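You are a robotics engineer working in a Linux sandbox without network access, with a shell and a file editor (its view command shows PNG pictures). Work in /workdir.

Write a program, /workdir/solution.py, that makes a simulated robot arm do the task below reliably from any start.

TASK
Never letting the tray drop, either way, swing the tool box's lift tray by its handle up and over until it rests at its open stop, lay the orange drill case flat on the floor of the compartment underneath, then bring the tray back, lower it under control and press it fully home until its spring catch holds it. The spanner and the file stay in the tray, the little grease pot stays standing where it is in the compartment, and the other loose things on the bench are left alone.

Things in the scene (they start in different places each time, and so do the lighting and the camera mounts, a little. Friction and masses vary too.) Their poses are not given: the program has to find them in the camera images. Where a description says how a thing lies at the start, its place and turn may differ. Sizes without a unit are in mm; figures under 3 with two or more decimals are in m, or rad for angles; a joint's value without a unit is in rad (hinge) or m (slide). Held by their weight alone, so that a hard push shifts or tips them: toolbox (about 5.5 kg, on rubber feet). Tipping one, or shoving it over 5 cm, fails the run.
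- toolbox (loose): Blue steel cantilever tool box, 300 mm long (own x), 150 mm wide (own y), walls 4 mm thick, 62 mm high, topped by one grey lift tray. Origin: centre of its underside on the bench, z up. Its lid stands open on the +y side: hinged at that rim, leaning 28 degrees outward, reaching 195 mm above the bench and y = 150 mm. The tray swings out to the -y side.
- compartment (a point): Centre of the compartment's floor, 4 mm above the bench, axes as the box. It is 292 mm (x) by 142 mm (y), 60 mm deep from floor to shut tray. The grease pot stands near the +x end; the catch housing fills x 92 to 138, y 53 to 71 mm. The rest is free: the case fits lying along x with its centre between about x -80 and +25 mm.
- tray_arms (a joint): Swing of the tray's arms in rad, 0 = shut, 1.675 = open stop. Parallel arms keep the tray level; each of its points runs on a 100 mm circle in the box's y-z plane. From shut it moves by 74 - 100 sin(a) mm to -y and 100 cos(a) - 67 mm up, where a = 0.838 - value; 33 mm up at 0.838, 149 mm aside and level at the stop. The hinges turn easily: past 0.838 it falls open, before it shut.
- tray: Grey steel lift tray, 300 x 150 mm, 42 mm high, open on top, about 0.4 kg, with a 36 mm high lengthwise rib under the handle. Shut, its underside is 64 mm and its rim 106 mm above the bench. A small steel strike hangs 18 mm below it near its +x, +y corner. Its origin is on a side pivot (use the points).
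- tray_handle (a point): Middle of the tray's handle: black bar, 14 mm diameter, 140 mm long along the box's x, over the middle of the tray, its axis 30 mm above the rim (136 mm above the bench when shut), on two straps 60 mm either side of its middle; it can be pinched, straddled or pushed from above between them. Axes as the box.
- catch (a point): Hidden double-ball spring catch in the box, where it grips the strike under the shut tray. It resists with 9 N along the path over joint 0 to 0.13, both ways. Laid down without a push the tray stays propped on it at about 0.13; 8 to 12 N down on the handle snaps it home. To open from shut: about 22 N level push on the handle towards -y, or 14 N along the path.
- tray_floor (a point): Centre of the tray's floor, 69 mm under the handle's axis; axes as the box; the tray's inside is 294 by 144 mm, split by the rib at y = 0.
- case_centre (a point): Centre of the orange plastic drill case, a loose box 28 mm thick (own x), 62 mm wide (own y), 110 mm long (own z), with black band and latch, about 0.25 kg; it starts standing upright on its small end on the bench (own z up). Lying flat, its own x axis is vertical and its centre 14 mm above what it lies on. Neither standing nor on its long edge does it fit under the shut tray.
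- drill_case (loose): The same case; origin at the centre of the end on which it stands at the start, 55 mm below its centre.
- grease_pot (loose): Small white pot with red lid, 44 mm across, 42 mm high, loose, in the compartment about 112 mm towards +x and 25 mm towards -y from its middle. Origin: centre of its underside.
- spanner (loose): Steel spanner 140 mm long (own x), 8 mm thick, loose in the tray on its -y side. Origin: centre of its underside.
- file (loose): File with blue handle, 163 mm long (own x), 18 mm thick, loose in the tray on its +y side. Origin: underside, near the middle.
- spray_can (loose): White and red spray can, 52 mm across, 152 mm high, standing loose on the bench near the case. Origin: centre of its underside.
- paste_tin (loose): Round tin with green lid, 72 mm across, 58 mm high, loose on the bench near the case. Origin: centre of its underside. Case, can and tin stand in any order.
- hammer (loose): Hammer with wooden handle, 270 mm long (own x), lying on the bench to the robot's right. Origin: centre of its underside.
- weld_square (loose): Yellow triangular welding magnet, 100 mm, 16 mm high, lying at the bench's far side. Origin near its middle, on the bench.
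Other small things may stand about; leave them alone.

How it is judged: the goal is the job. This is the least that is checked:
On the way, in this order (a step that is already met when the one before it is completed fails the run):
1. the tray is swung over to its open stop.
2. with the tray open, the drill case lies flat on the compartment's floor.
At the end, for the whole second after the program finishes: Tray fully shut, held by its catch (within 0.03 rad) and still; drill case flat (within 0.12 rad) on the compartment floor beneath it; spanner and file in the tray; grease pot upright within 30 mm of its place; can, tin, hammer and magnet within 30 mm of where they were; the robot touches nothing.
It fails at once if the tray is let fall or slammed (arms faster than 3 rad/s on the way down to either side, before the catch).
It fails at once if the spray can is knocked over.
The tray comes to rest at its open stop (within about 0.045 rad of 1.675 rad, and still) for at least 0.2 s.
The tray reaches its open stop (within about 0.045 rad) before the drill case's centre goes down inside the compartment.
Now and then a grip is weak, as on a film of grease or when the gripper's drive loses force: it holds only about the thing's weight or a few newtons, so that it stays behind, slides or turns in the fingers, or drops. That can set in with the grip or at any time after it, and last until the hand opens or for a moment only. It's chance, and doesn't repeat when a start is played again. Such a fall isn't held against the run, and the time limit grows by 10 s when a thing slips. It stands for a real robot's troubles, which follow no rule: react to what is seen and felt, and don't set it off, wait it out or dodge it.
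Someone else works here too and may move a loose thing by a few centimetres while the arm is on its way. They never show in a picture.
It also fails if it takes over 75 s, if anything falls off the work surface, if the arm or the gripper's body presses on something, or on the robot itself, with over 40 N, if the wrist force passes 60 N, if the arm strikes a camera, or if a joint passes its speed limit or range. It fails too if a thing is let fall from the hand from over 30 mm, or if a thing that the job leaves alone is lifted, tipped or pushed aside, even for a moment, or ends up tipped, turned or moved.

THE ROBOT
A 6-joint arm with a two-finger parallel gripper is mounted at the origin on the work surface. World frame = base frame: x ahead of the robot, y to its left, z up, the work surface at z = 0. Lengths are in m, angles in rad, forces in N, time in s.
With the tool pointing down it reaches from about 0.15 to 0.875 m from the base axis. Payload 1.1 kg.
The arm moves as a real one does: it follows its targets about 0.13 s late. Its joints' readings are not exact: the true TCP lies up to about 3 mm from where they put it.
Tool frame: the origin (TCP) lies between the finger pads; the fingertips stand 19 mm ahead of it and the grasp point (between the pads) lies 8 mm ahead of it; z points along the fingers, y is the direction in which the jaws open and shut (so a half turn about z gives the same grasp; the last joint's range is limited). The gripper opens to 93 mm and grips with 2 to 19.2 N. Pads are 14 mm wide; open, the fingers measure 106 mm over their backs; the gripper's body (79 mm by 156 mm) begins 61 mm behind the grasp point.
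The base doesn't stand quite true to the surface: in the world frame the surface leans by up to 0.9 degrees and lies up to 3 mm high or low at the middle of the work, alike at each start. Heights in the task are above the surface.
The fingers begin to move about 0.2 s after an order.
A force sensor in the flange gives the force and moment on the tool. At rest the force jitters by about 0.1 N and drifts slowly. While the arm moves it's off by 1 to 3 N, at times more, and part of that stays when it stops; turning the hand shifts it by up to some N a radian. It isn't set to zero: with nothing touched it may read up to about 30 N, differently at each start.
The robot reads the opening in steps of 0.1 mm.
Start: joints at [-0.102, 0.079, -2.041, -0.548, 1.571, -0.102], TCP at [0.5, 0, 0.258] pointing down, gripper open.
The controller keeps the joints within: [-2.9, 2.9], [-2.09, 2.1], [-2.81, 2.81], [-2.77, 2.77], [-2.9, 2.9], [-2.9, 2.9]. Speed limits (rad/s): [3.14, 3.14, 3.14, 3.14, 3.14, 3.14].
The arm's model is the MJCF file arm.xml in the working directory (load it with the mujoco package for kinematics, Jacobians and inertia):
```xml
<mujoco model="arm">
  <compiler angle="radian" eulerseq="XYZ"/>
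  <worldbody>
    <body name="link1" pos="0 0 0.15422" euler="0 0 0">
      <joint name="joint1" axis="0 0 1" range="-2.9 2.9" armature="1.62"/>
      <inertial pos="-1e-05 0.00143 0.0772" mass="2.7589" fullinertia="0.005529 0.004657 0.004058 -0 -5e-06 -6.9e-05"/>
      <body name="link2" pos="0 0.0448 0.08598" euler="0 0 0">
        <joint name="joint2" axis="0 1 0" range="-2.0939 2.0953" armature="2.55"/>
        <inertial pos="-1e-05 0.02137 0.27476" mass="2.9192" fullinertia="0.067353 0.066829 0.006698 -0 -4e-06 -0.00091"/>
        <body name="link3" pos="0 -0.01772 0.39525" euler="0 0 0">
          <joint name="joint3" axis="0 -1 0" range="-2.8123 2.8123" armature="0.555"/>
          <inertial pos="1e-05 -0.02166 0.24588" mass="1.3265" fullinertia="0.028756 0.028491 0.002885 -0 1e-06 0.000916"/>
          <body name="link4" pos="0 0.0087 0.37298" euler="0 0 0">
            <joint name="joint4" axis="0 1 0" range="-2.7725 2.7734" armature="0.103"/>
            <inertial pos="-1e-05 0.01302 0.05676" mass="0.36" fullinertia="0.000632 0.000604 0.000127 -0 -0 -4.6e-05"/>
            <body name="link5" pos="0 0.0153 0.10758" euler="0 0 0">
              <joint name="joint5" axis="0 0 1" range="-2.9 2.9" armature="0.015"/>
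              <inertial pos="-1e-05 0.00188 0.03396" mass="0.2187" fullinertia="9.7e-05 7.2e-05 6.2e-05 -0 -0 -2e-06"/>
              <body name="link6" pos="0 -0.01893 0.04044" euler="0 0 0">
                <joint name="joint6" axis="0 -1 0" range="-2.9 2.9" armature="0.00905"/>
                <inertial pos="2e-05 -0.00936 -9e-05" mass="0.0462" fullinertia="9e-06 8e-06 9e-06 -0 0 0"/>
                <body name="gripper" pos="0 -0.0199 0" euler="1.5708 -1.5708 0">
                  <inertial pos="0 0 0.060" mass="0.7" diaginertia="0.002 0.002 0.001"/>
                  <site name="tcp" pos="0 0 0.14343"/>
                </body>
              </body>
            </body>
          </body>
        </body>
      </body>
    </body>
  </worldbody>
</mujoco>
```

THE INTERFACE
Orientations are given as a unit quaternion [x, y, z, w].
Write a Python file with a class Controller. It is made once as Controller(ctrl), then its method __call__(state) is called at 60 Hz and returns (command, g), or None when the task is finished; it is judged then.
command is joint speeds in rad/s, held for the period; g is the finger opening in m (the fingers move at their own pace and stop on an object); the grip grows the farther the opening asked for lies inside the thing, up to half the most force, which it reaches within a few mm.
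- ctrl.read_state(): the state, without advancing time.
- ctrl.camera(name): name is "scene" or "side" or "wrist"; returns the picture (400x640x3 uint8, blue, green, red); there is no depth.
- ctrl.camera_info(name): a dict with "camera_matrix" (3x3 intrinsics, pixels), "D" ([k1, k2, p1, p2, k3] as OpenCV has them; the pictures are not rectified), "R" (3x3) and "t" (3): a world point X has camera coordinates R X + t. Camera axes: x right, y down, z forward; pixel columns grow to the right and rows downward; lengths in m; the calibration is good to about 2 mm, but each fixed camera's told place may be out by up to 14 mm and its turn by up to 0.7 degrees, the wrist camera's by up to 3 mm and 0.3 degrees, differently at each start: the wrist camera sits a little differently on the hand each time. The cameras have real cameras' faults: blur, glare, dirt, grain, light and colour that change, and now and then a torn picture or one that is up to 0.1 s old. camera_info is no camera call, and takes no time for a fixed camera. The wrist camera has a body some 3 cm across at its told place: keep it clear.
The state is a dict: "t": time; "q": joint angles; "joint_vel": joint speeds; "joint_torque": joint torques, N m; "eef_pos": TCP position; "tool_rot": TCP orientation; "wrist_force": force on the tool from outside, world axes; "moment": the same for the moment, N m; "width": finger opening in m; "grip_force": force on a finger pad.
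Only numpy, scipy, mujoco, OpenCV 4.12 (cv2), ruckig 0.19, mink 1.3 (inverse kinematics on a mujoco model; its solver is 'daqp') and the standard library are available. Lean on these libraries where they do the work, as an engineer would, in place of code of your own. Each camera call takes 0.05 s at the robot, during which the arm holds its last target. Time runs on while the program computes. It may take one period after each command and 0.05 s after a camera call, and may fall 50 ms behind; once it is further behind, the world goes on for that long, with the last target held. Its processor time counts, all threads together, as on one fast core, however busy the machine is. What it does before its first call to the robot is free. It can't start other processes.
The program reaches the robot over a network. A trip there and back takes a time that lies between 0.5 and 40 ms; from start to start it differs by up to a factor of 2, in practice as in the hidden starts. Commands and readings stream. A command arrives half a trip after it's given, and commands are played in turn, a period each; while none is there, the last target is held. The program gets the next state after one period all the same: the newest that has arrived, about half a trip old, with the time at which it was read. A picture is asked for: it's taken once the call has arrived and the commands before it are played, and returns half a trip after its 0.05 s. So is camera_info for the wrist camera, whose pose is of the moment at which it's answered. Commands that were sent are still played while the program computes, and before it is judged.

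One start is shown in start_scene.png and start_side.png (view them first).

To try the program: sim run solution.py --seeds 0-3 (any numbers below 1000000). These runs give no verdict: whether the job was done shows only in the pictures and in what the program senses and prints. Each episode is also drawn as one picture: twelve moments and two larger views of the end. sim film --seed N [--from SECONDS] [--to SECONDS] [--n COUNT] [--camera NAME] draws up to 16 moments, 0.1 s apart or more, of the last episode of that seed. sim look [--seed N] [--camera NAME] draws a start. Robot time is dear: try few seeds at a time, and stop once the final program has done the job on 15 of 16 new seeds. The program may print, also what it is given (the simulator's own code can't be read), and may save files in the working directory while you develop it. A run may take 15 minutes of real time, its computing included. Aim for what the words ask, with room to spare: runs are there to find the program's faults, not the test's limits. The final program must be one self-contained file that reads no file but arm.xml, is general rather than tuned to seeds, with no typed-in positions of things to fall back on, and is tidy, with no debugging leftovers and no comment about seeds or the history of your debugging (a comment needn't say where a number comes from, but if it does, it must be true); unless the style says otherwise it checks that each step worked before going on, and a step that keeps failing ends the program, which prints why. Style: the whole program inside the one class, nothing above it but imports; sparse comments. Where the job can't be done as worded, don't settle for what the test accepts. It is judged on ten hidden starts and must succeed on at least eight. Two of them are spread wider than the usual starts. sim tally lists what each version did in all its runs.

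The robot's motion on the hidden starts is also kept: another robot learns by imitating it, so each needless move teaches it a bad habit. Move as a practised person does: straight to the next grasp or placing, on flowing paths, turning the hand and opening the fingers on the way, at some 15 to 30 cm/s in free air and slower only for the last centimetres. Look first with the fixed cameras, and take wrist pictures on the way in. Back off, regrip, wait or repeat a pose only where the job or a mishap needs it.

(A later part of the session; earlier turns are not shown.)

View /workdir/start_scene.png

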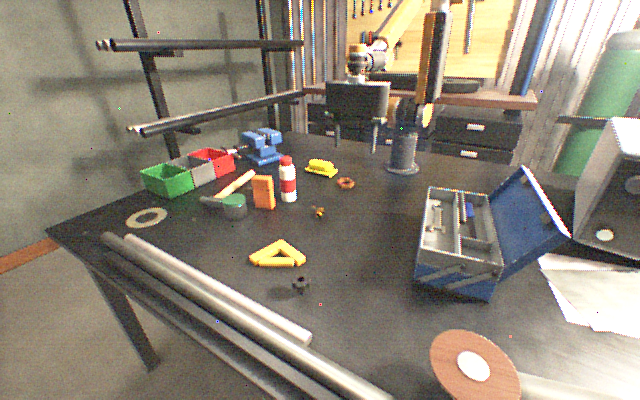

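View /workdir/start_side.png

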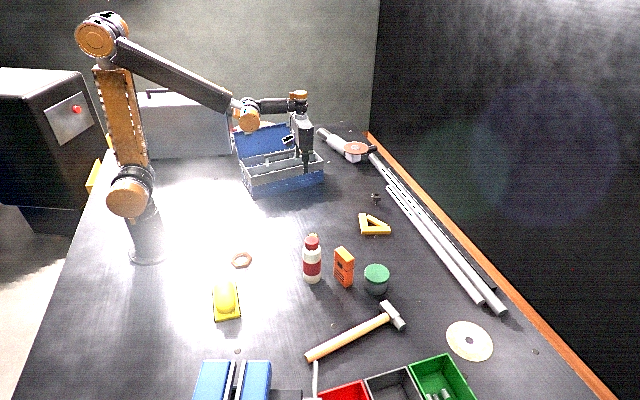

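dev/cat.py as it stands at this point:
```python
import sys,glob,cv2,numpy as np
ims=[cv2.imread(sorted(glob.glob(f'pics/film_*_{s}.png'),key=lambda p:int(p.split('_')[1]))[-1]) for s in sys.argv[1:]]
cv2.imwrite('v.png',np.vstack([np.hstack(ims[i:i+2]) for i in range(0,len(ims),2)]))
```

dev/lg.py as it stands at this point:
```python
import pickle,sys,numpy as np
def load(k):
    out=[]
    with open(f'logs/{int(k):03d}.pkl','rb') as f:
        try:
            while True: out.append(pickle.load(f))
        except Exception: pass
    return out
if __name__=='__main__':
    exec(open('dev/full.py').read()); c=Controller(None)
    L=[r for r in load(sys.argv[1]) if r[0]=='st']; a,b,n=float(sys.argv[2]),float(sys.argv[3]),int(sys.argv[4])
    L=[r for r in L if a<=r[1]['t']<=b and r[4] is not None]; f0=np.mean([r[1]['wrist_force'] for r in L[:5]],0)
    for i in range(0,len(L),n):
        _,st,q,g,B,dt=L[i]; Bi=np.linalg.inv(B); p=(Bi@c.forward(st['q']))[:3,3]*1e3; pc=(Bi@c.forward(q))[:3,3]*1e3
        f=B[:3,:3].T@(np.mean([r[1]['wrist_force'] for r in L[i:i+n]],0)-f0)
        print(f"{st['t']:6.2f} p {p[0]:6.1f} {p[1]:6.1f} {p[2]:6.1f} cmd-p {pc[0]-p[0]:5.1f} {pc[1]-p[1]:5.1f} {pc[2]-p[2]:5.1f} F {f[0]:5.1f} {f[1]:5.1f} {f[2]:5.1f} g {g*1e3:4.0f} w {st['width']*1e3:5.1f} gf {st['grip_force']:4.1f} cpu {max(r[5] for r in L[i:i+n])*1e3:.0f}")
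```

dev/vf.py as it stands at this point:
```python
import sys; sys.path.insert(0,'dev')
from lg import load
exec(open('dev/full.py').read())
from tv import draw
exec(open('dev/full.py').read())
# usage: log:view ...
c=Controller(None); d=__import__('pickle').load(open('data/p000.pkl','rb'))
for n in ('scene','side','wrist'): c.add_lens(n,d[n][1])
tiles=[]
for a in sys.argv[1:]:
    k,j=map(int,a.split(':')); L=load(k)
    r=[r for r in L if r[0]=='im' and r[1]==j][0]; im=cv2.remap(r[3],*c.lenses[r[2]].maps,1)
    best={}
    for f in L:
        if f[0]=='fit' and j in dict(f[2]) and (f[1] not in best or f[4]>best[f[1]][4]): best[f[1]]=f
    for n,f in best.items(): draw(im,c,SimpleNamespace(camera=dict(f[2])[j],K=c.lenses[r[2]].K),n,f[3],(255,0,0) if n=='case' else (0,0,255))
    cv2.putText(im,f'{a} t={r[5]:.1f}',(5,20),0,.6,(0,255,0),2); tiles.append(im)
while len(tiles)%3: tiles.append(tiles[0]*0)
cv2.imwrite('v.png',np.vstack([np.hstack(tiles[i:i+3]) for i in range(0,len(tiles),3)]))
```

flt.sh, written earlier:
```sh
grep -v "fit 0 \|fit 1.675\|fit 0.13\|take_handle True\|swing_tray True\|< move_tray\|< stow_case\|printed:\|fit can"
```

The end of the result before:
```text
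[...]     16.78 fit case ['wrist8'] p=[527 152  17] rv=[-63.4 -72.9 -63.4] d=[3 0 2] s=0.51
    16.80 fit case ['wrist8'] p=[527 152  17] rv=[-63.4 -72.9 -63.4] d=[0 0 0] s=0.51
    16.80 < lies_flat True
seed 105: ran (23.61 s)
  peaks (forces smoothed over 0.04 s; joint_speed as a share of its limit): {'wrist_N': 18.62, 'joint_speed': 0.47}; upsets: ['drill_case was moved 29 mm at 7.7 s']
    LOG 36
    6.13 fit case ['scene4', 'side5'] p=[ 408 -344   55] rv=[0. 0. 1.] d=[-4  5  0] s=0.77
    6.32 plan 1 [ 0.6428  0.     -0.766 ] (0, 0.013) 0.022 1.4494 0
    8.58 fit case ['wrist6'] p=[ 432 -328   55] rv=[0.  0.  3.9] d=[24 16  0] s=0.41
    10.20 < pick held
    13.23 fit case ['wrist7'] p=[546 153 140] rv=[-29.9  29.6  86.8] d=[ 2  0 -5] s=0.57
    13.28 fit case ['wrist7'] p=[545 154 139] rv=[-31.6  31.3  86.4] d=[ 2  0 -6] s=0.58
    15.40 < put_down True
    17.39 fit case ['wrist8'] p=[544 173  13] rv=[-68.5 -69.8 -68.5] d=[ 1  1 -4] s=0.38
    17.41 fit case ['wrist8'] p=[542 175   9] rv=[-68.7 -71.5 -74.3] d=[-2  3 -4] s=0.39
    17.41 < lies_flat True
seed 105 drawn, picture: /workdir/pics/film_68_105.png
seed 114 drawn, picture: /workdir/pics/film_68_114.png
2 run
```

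```bash
cd /workdir && cp dev/full.py solution.py && sim run solution.py --seeds 116-119 | grep -v drawn; python dev/cat.py 116 117; cp v.png v1.png; python dev/cat.py 118 119
```

View /workdir/v1.png

View /workdir/v.png

```text
seed 116: ran (23.81 s)
  peaks (forces smoothed over 0.04 s; joint_speed as a share of its limit): {'wrist_N': 20.37, 'joint_speed': 0.59}
seed 117: ran (21.65 s)
  peaks (forces smoothed over 0.04 s; joint_speed as a share of its limit): {'wrist_N': 18.44, 'joint_speed': 0.61}; upsets: ['drill_case was moved 29 mm at 4.6 s']
seed 118: ran (23.32 s)
  peaks (forces smoothed over 0.04 s; joint_speed as a share of its limit): {'wrist_N': 20.15, 'joint_speed': 0.61}; upsets: ['drill_case was moved 15 mm at 7.3 s']
seed 119: ran (24.32 s)
  peaks (forces smoothed over 0.04 s; joint_speed as a share of its limit): {'wrist_N': 21.69, 'joint_speed': 0.61}; upsets: ['drill_case was moved 27 mm at 8.2 s']
4 run
```

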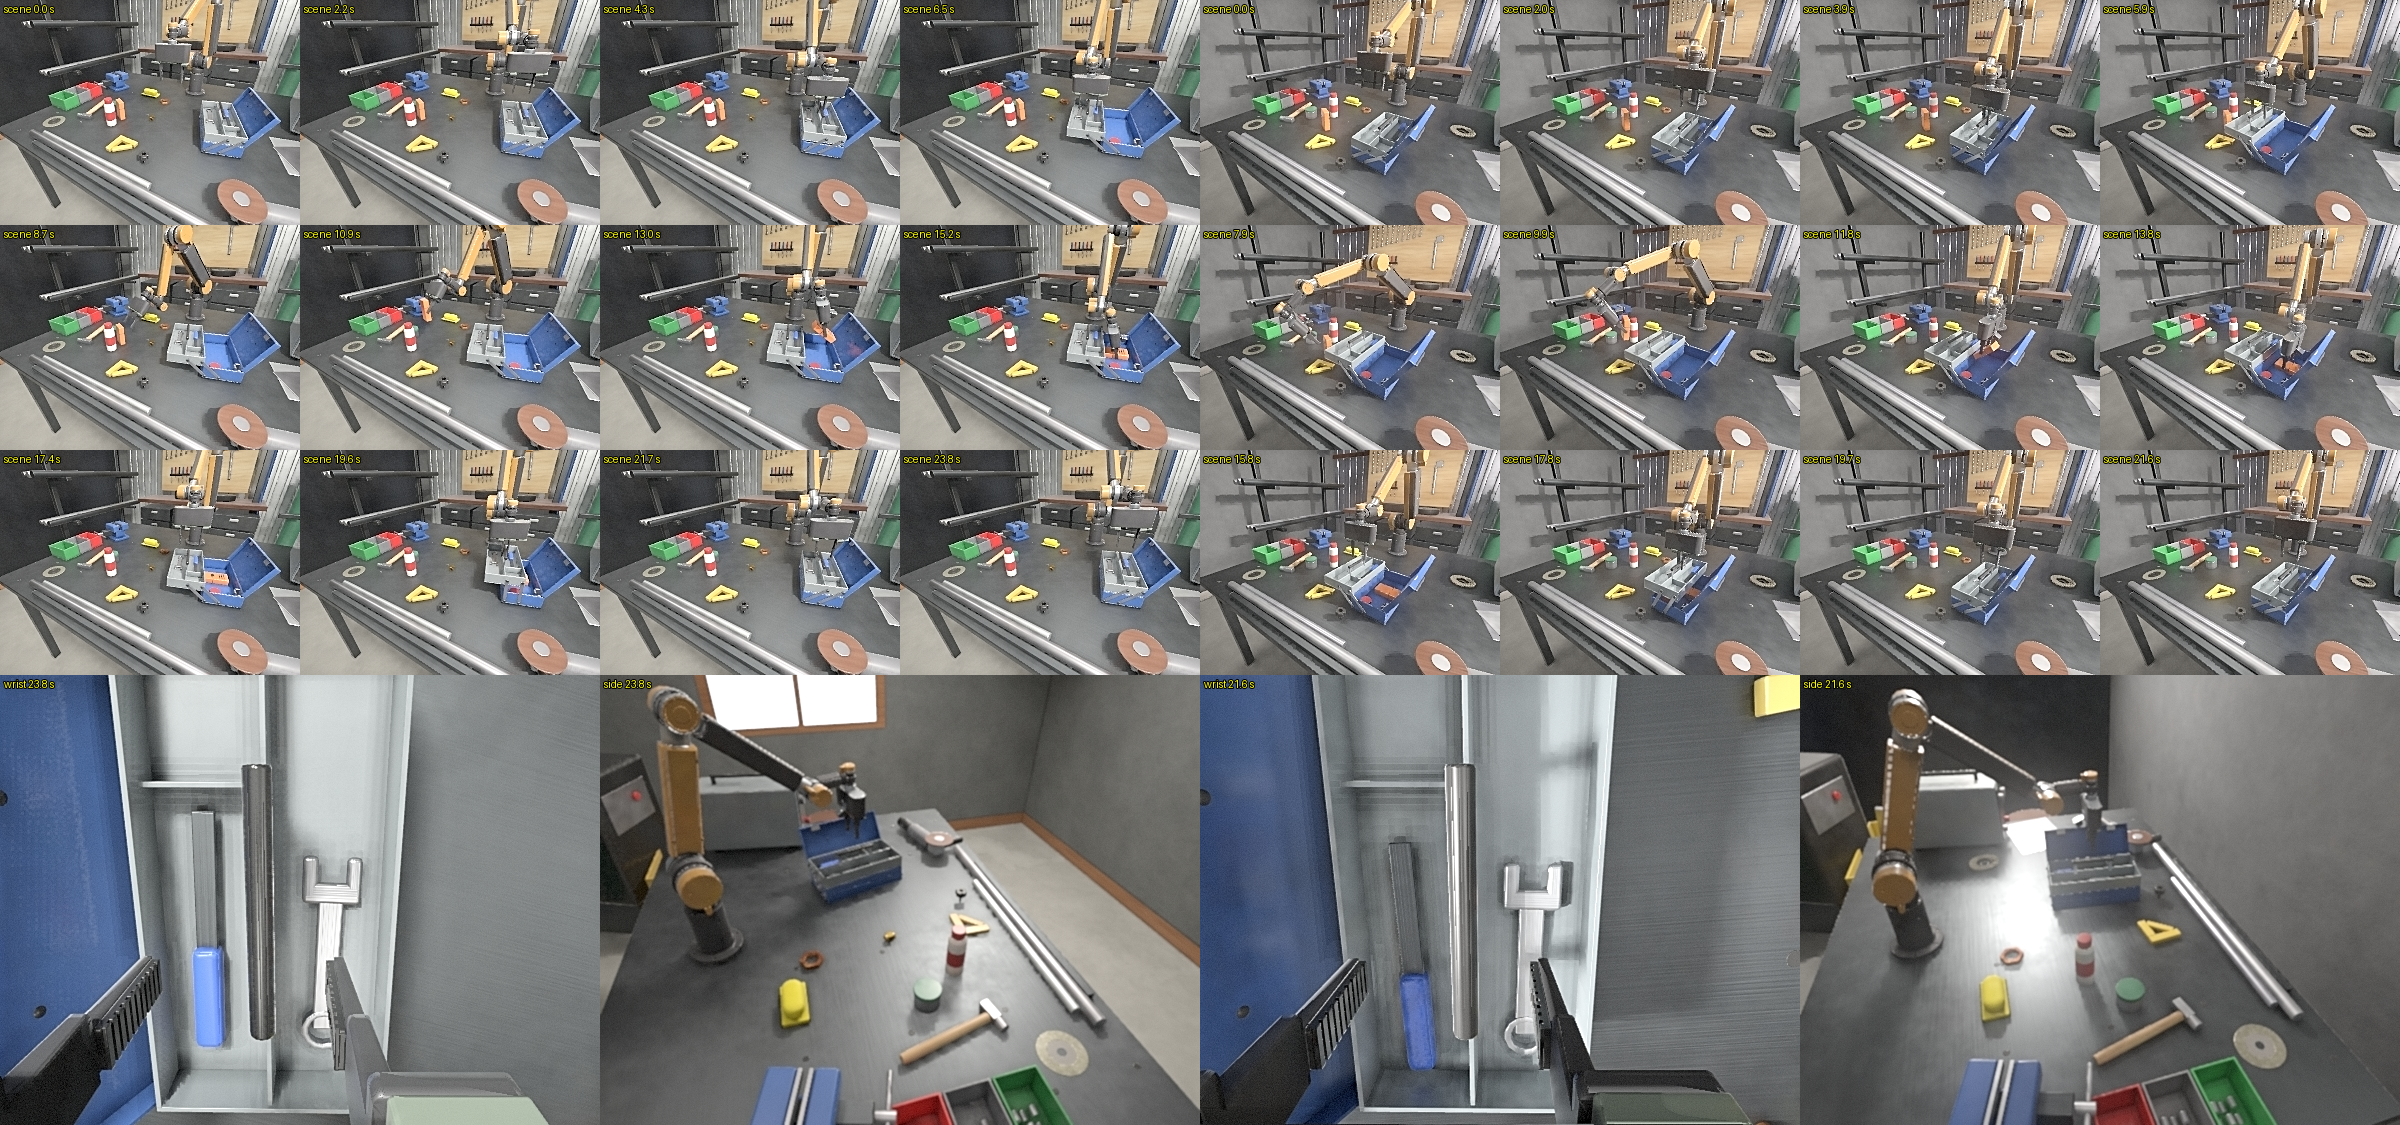

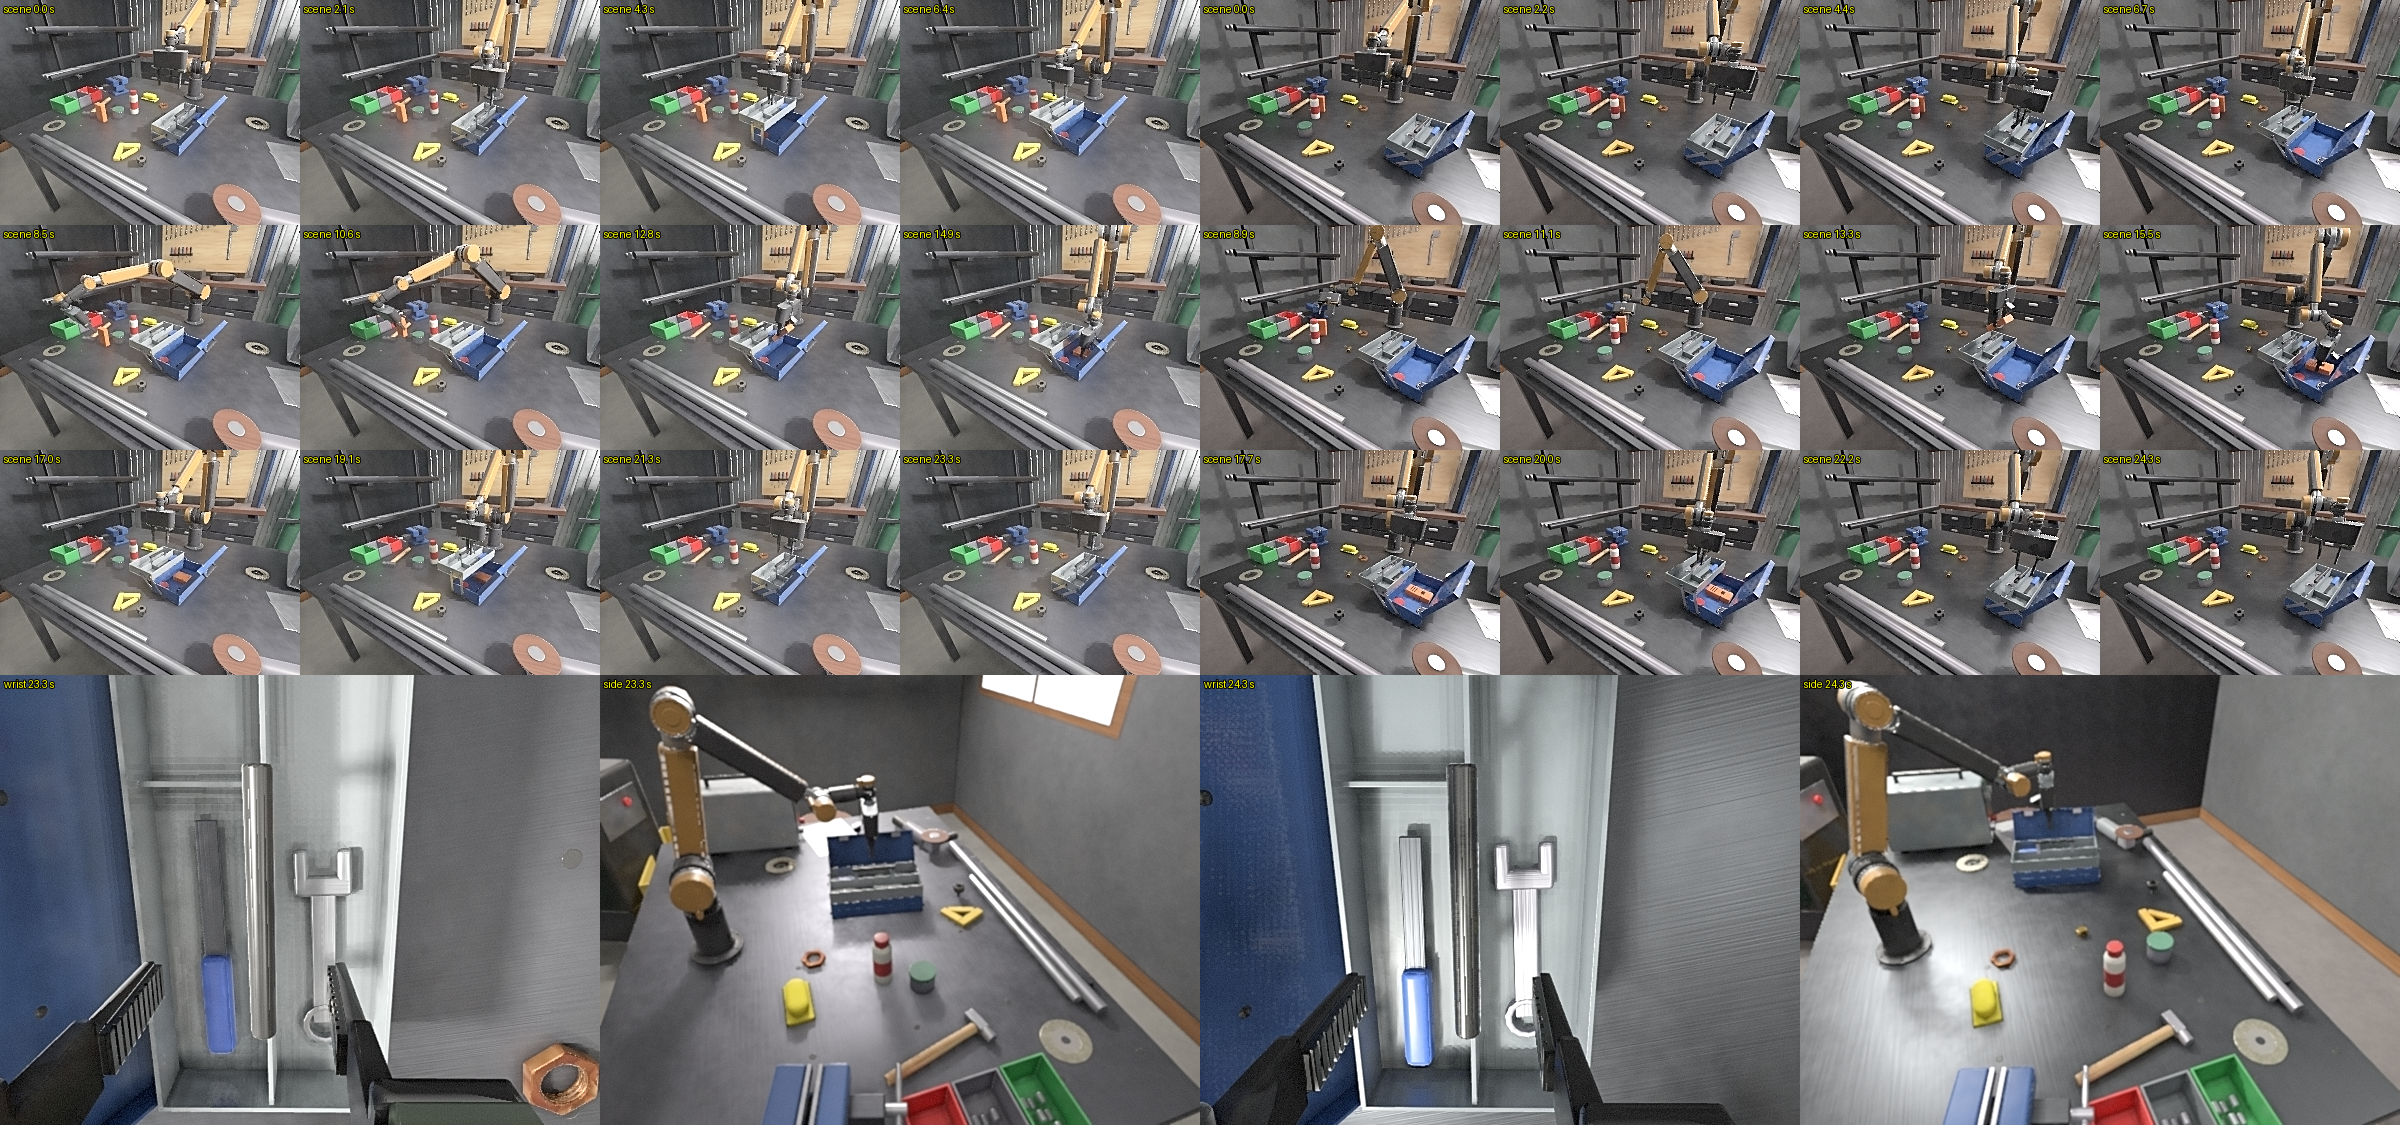

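```bash
cd /workdir && sim run solution.py --seeds 120-123 | grep -v drawn; python dev/cat.py 120 121; cp v.png v1.png; python dev/cat.py 122 123
```

View /workdir/v1.png

View /workdir/v.png

```text
seed 120: ran (23.29 s)
  peaks (forces smoothed over 0.04 s; joint_speed as a share of its limit): {'wrist_N': 19.91, 'joint_speed': 0.61}
seed 121: ran (21.18 s)
  peaks (forces smoothed over 0.04 s; joint_speed as a share of its limit): {'wrist_N': 19.83, 'joint_speed': 0.61}; upsets: ['drill_case was moved 15 mm at 4.6 s']
seed 122: ran (22.44 s)
  peaks (forces smoothed over 0.04 s; joint_speed as a share of its limit): {'wrist_N': 19.21, 'joint_speed': 0.6}; upsets: ['drill_case was moved 25 mm at 6.9 s']
seed 123: ran (30.72 s)
  peaks (forces smoothed over 0.04 s; joint_speed as a share of its limit): {'wrist_N': 18.31, 'joint_speed': 0.61}; upsets: ['drill_case was moved 18 mm at 7.0 s']
4 run
```

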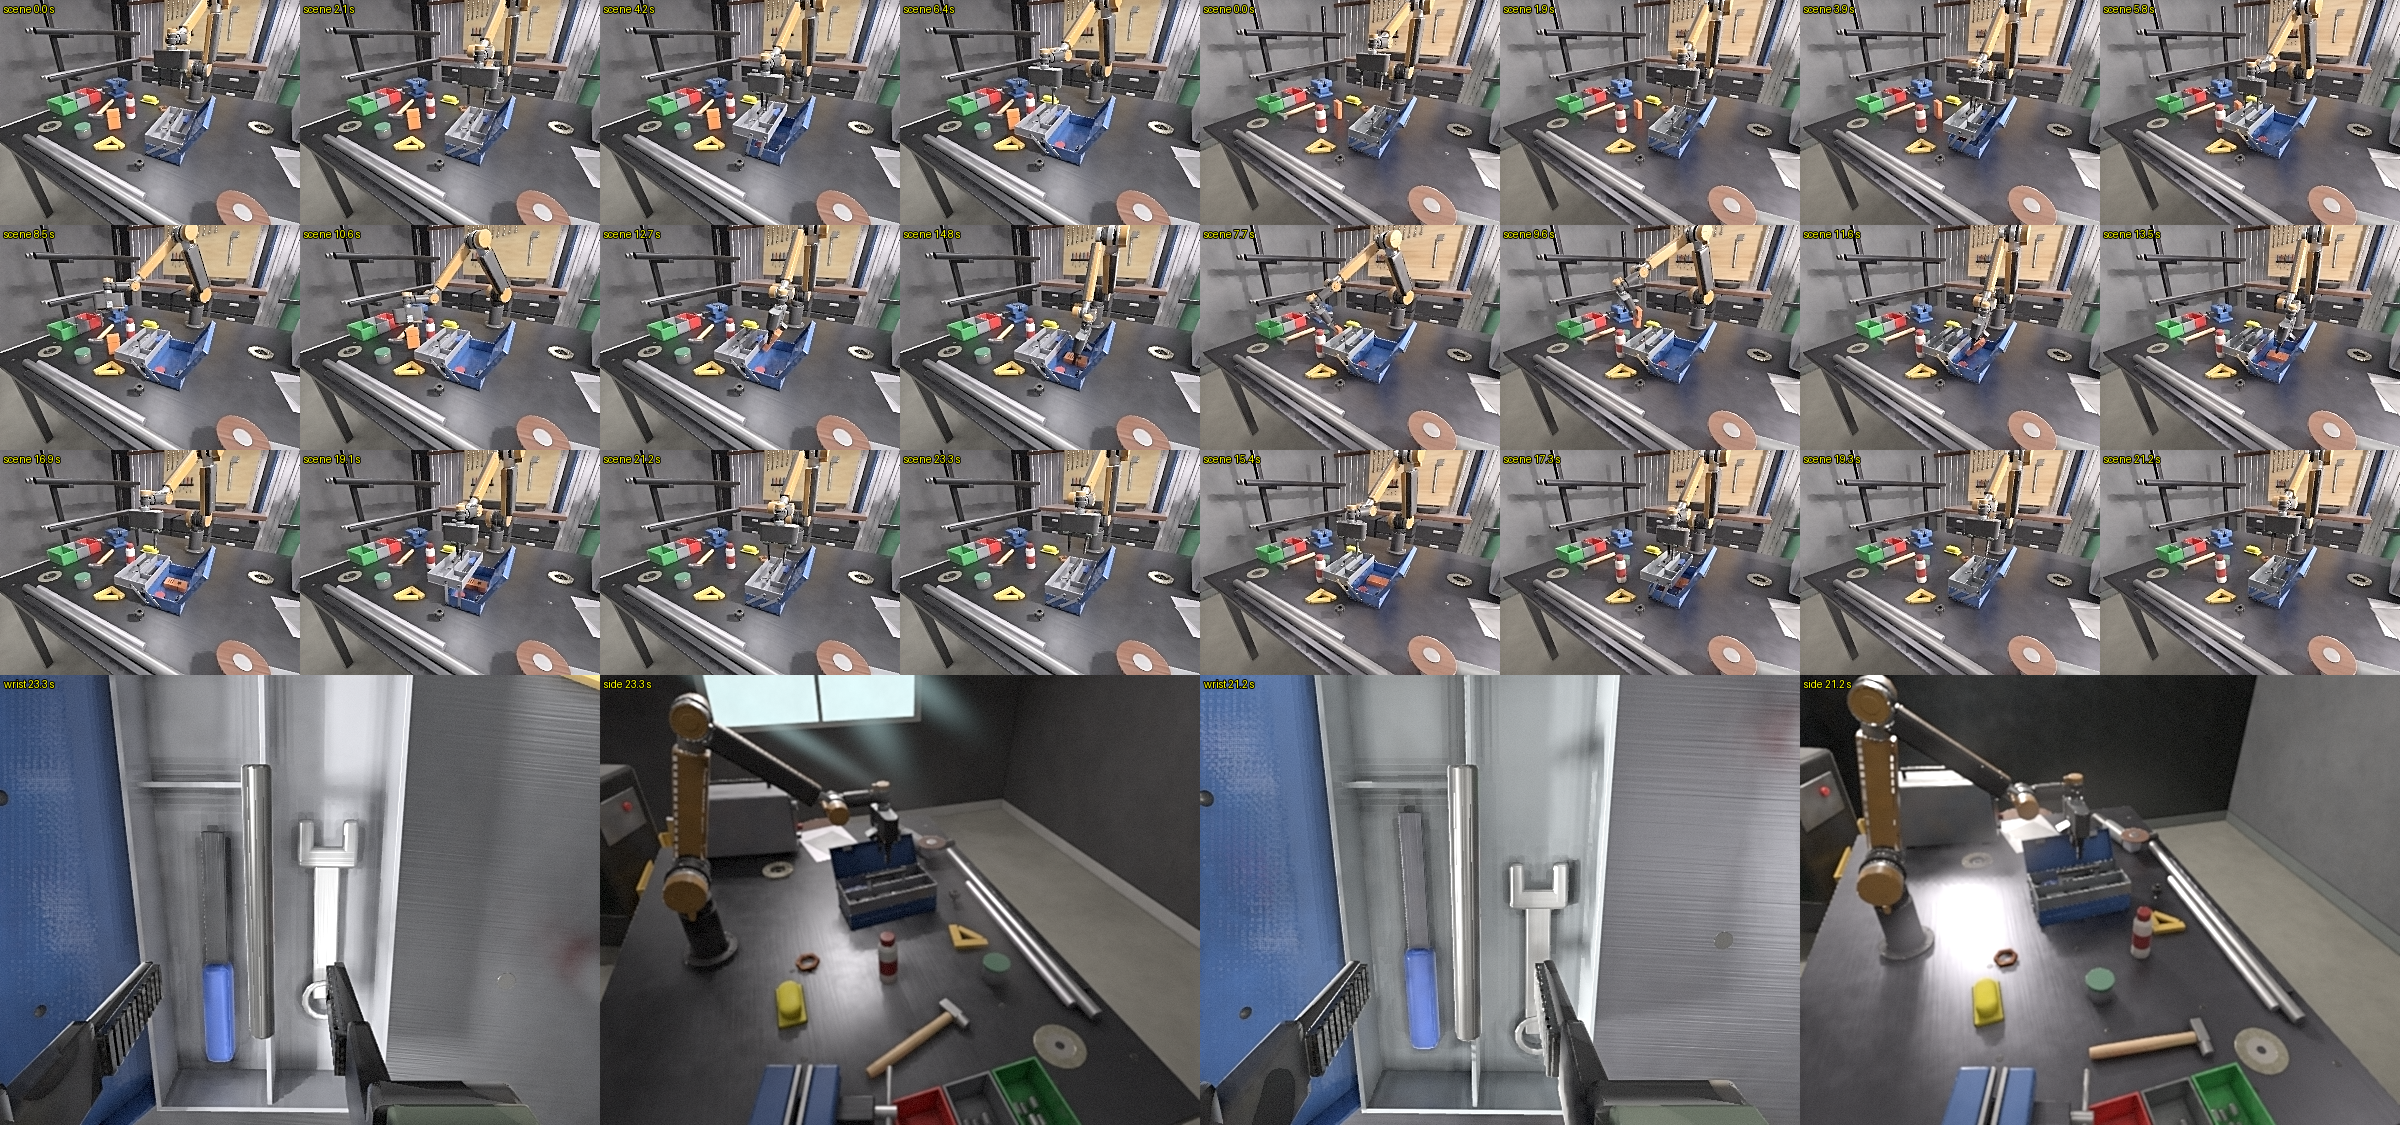

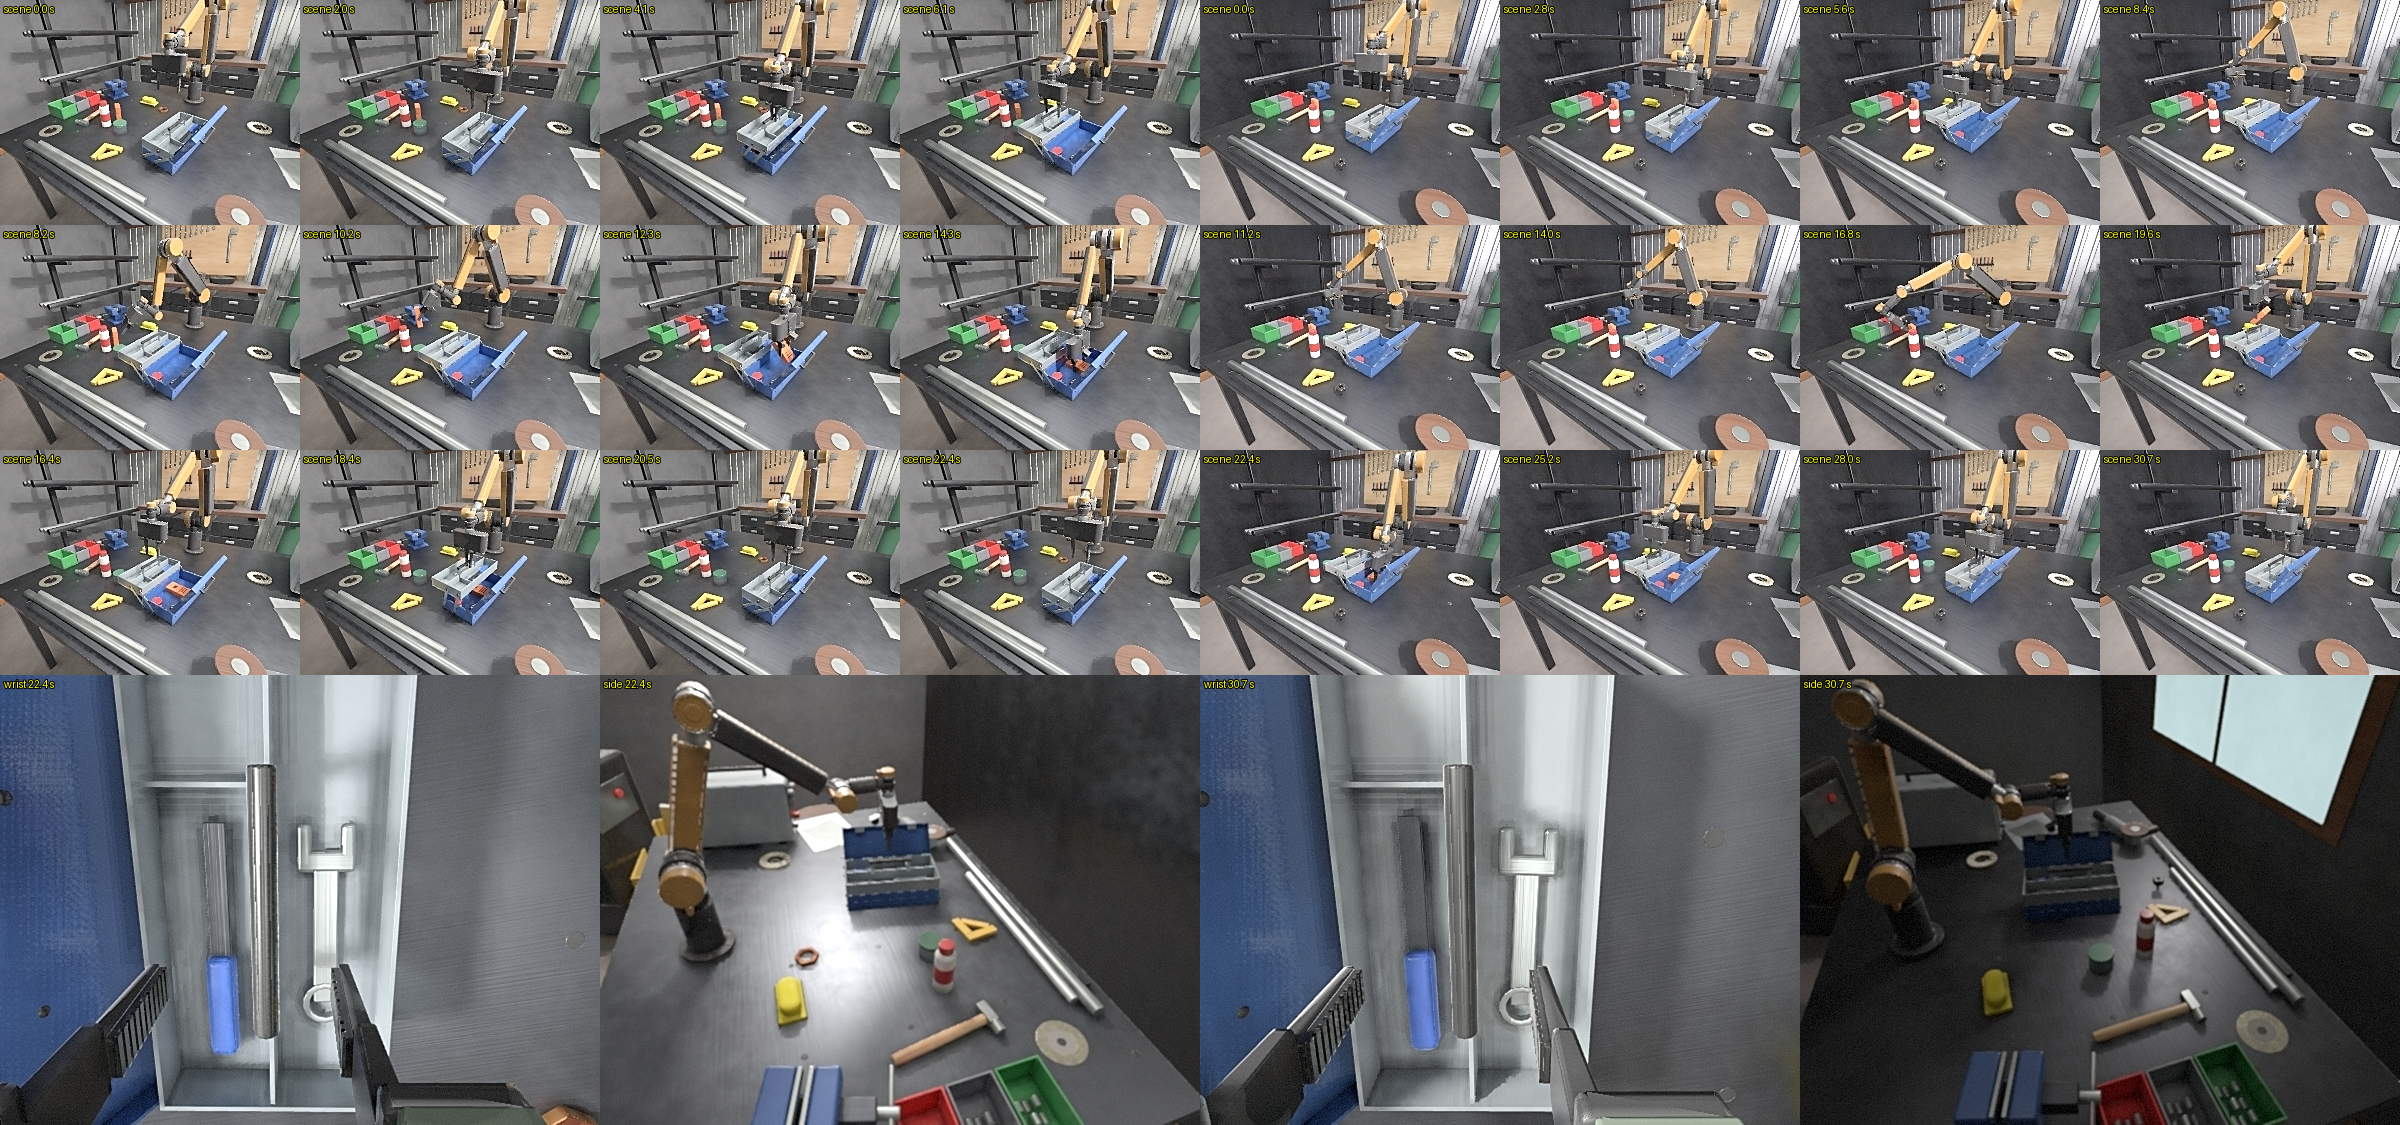

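```bash
cd /workdir && sim run dbg.py --seeds 123 > out.txt; sh dev/flt.sh < out.txt | head -30; python - <<'E'
import sys; sys.path.insert(0,'dev')
from lg import load
import numpy as np
for f in [f for f in load(38) if f[0]=='fit' and isinstance(f[1],str)][:9]: print(f[1],[j for j,_ in f[2]],np.round(f[3][:3,3]*1e3),round(np.degrees(np.arctan2(f[3][1,0],f[3][0,0])),1),round(f[4],2))
E
OPENBLAS_NUM_THREADS=1 python dev/vf.py 38:0 38:1 38:6 38:4 38:5 38:7
```

View /workdir/v.png

```text
seed 123: ran (30.9 s)
  peaks (forces smoothed over 0.04 s; joint_speed as a share of its limit): {'wrist_N': 18.23, 'joint_speed': 0.61}; upsets: ['drill_case was moved 18 mm at 7.1 s']
    LOG 38
    1.19 fit case ['scene3', 'side4'] p=[ 291 -260   55] rv=[  0.    0.  -56.6] d=[-229  -10    0] s=0.19
    1.57 fit case ['scene5', 'side6'] p=[ 280 -263   55] rv=[  0.    0.  -56.5] d=[-240  -13    0] s=0.22
    6.38 fit case ['scene8', 'side9'] p=[ 270 -276   55] rv=[  0.    0.  -56.7] d=[-10 -13   0] s=0.18
    6.52 plan 1 [ 0.383   0.6634 -0.6428] (0, 0.013) 0.0238 1.0316 0
    8.67 fit case ['wrist10'] p=[ 210 -265   46] rv=[ 0.   0.  86.2] d=[-60  11  -9] s=-0.01
    8.67 < pick missed
    12.07 fit case ['wrist14', 'scene15', 'side16'] p=[ 486 -407   58] rv=[  0.    0.  -22.4] d=[261 -52   3] s=0.43
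    12.14 fit case ['wrist14', 'scene15', 'side16'] p=[ 486 -408   57] rv=[ -0.8  -1.1 -21.6] d=[ 0 -1 -1] s=0.51
    12.46 fit case ['wrist14', 'scene15', 'side16'] p=[ 492 -393   65] rv=[  0.    0.  -22.2] d=[267 -38 -55] s=0.35
    12.53 fit case ['wrist14', 'scene15', 'side16'] p=[ 487 -407   58] rv=[ -0.8  -1.6 -26.1] d=[ -5 -14  -7] s=0.50
    14.06 fit case ['wrist14', 'scene15', 'side16'] p=[ 496 -388   81] rv=[ 88.  -22.1 -22.1] d=[271 -33 -15] s=0.33
    14.14 fit case ['wrist14', 'scene15', 'side16'] p=[ 496 -389   82] rv=[ 87.3 -21.4 -22.9] d=[0 0 1] s=0.30
    14.14 < find_case 
    14.22 plan 1 [-0.5943  0.2448 -0.766 ] (0, 0.013) 0.0204 1.3505 0
    16.26 fit case ['wrist17'] p=[ 490 -411   60] rv=[  0.    0.  -19.7] d=[ 3 -4  2] s=0.56
    17.69 < pick held
    20.54 fit case ['wrist18'] p=[459  28 141] rv=[-36.8 -31.  -95.5] d=[ 0  1 -5] s=0.83
    20.59 fit case ['wrist18'] p=[456  15 132] rv=[-19.5 -16.6 -99.2] d=[ -2 -11 -14] s=0.83
    22.59 < put_down True
    24.67 fit case ['wrist19'] p=[462  46  16] rv=[-77. -64. -77.] d=[ 3  2 -4] s=0.50
    24.68 fit case ['wrist19'] p=[462  46  16] rv=[-77. -64. -77.] d=[0 0 0] s=0.50
    24.68 < lies_flat True
seed 123 drawn, picture: /workdir/pics/film_77_123.png
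1 run
case [0, 1] [ 280. -262.   55.] -56.1 0.18
case [3, 4] [ 291. -260.   55.] -56.6 0.19
case [5, 6] [ 280. -263.   55.] -56.5 0.22
can [5, 6] [ 612. -264.    0.] 0.0 0.23
tin [5, 6] [ 499. -268.    0.] 0.0 0.28
can [8, 9] [ 624. -260.    0.] 0.0 0.3
tin [8, 9] [ 494. -266.    0.] 0.0 0.24
case [8, 9] [ 270. -276.   55.] -56.7 0.18
case [10] [ 210. -265.   46.] 86.2 -0.01
```

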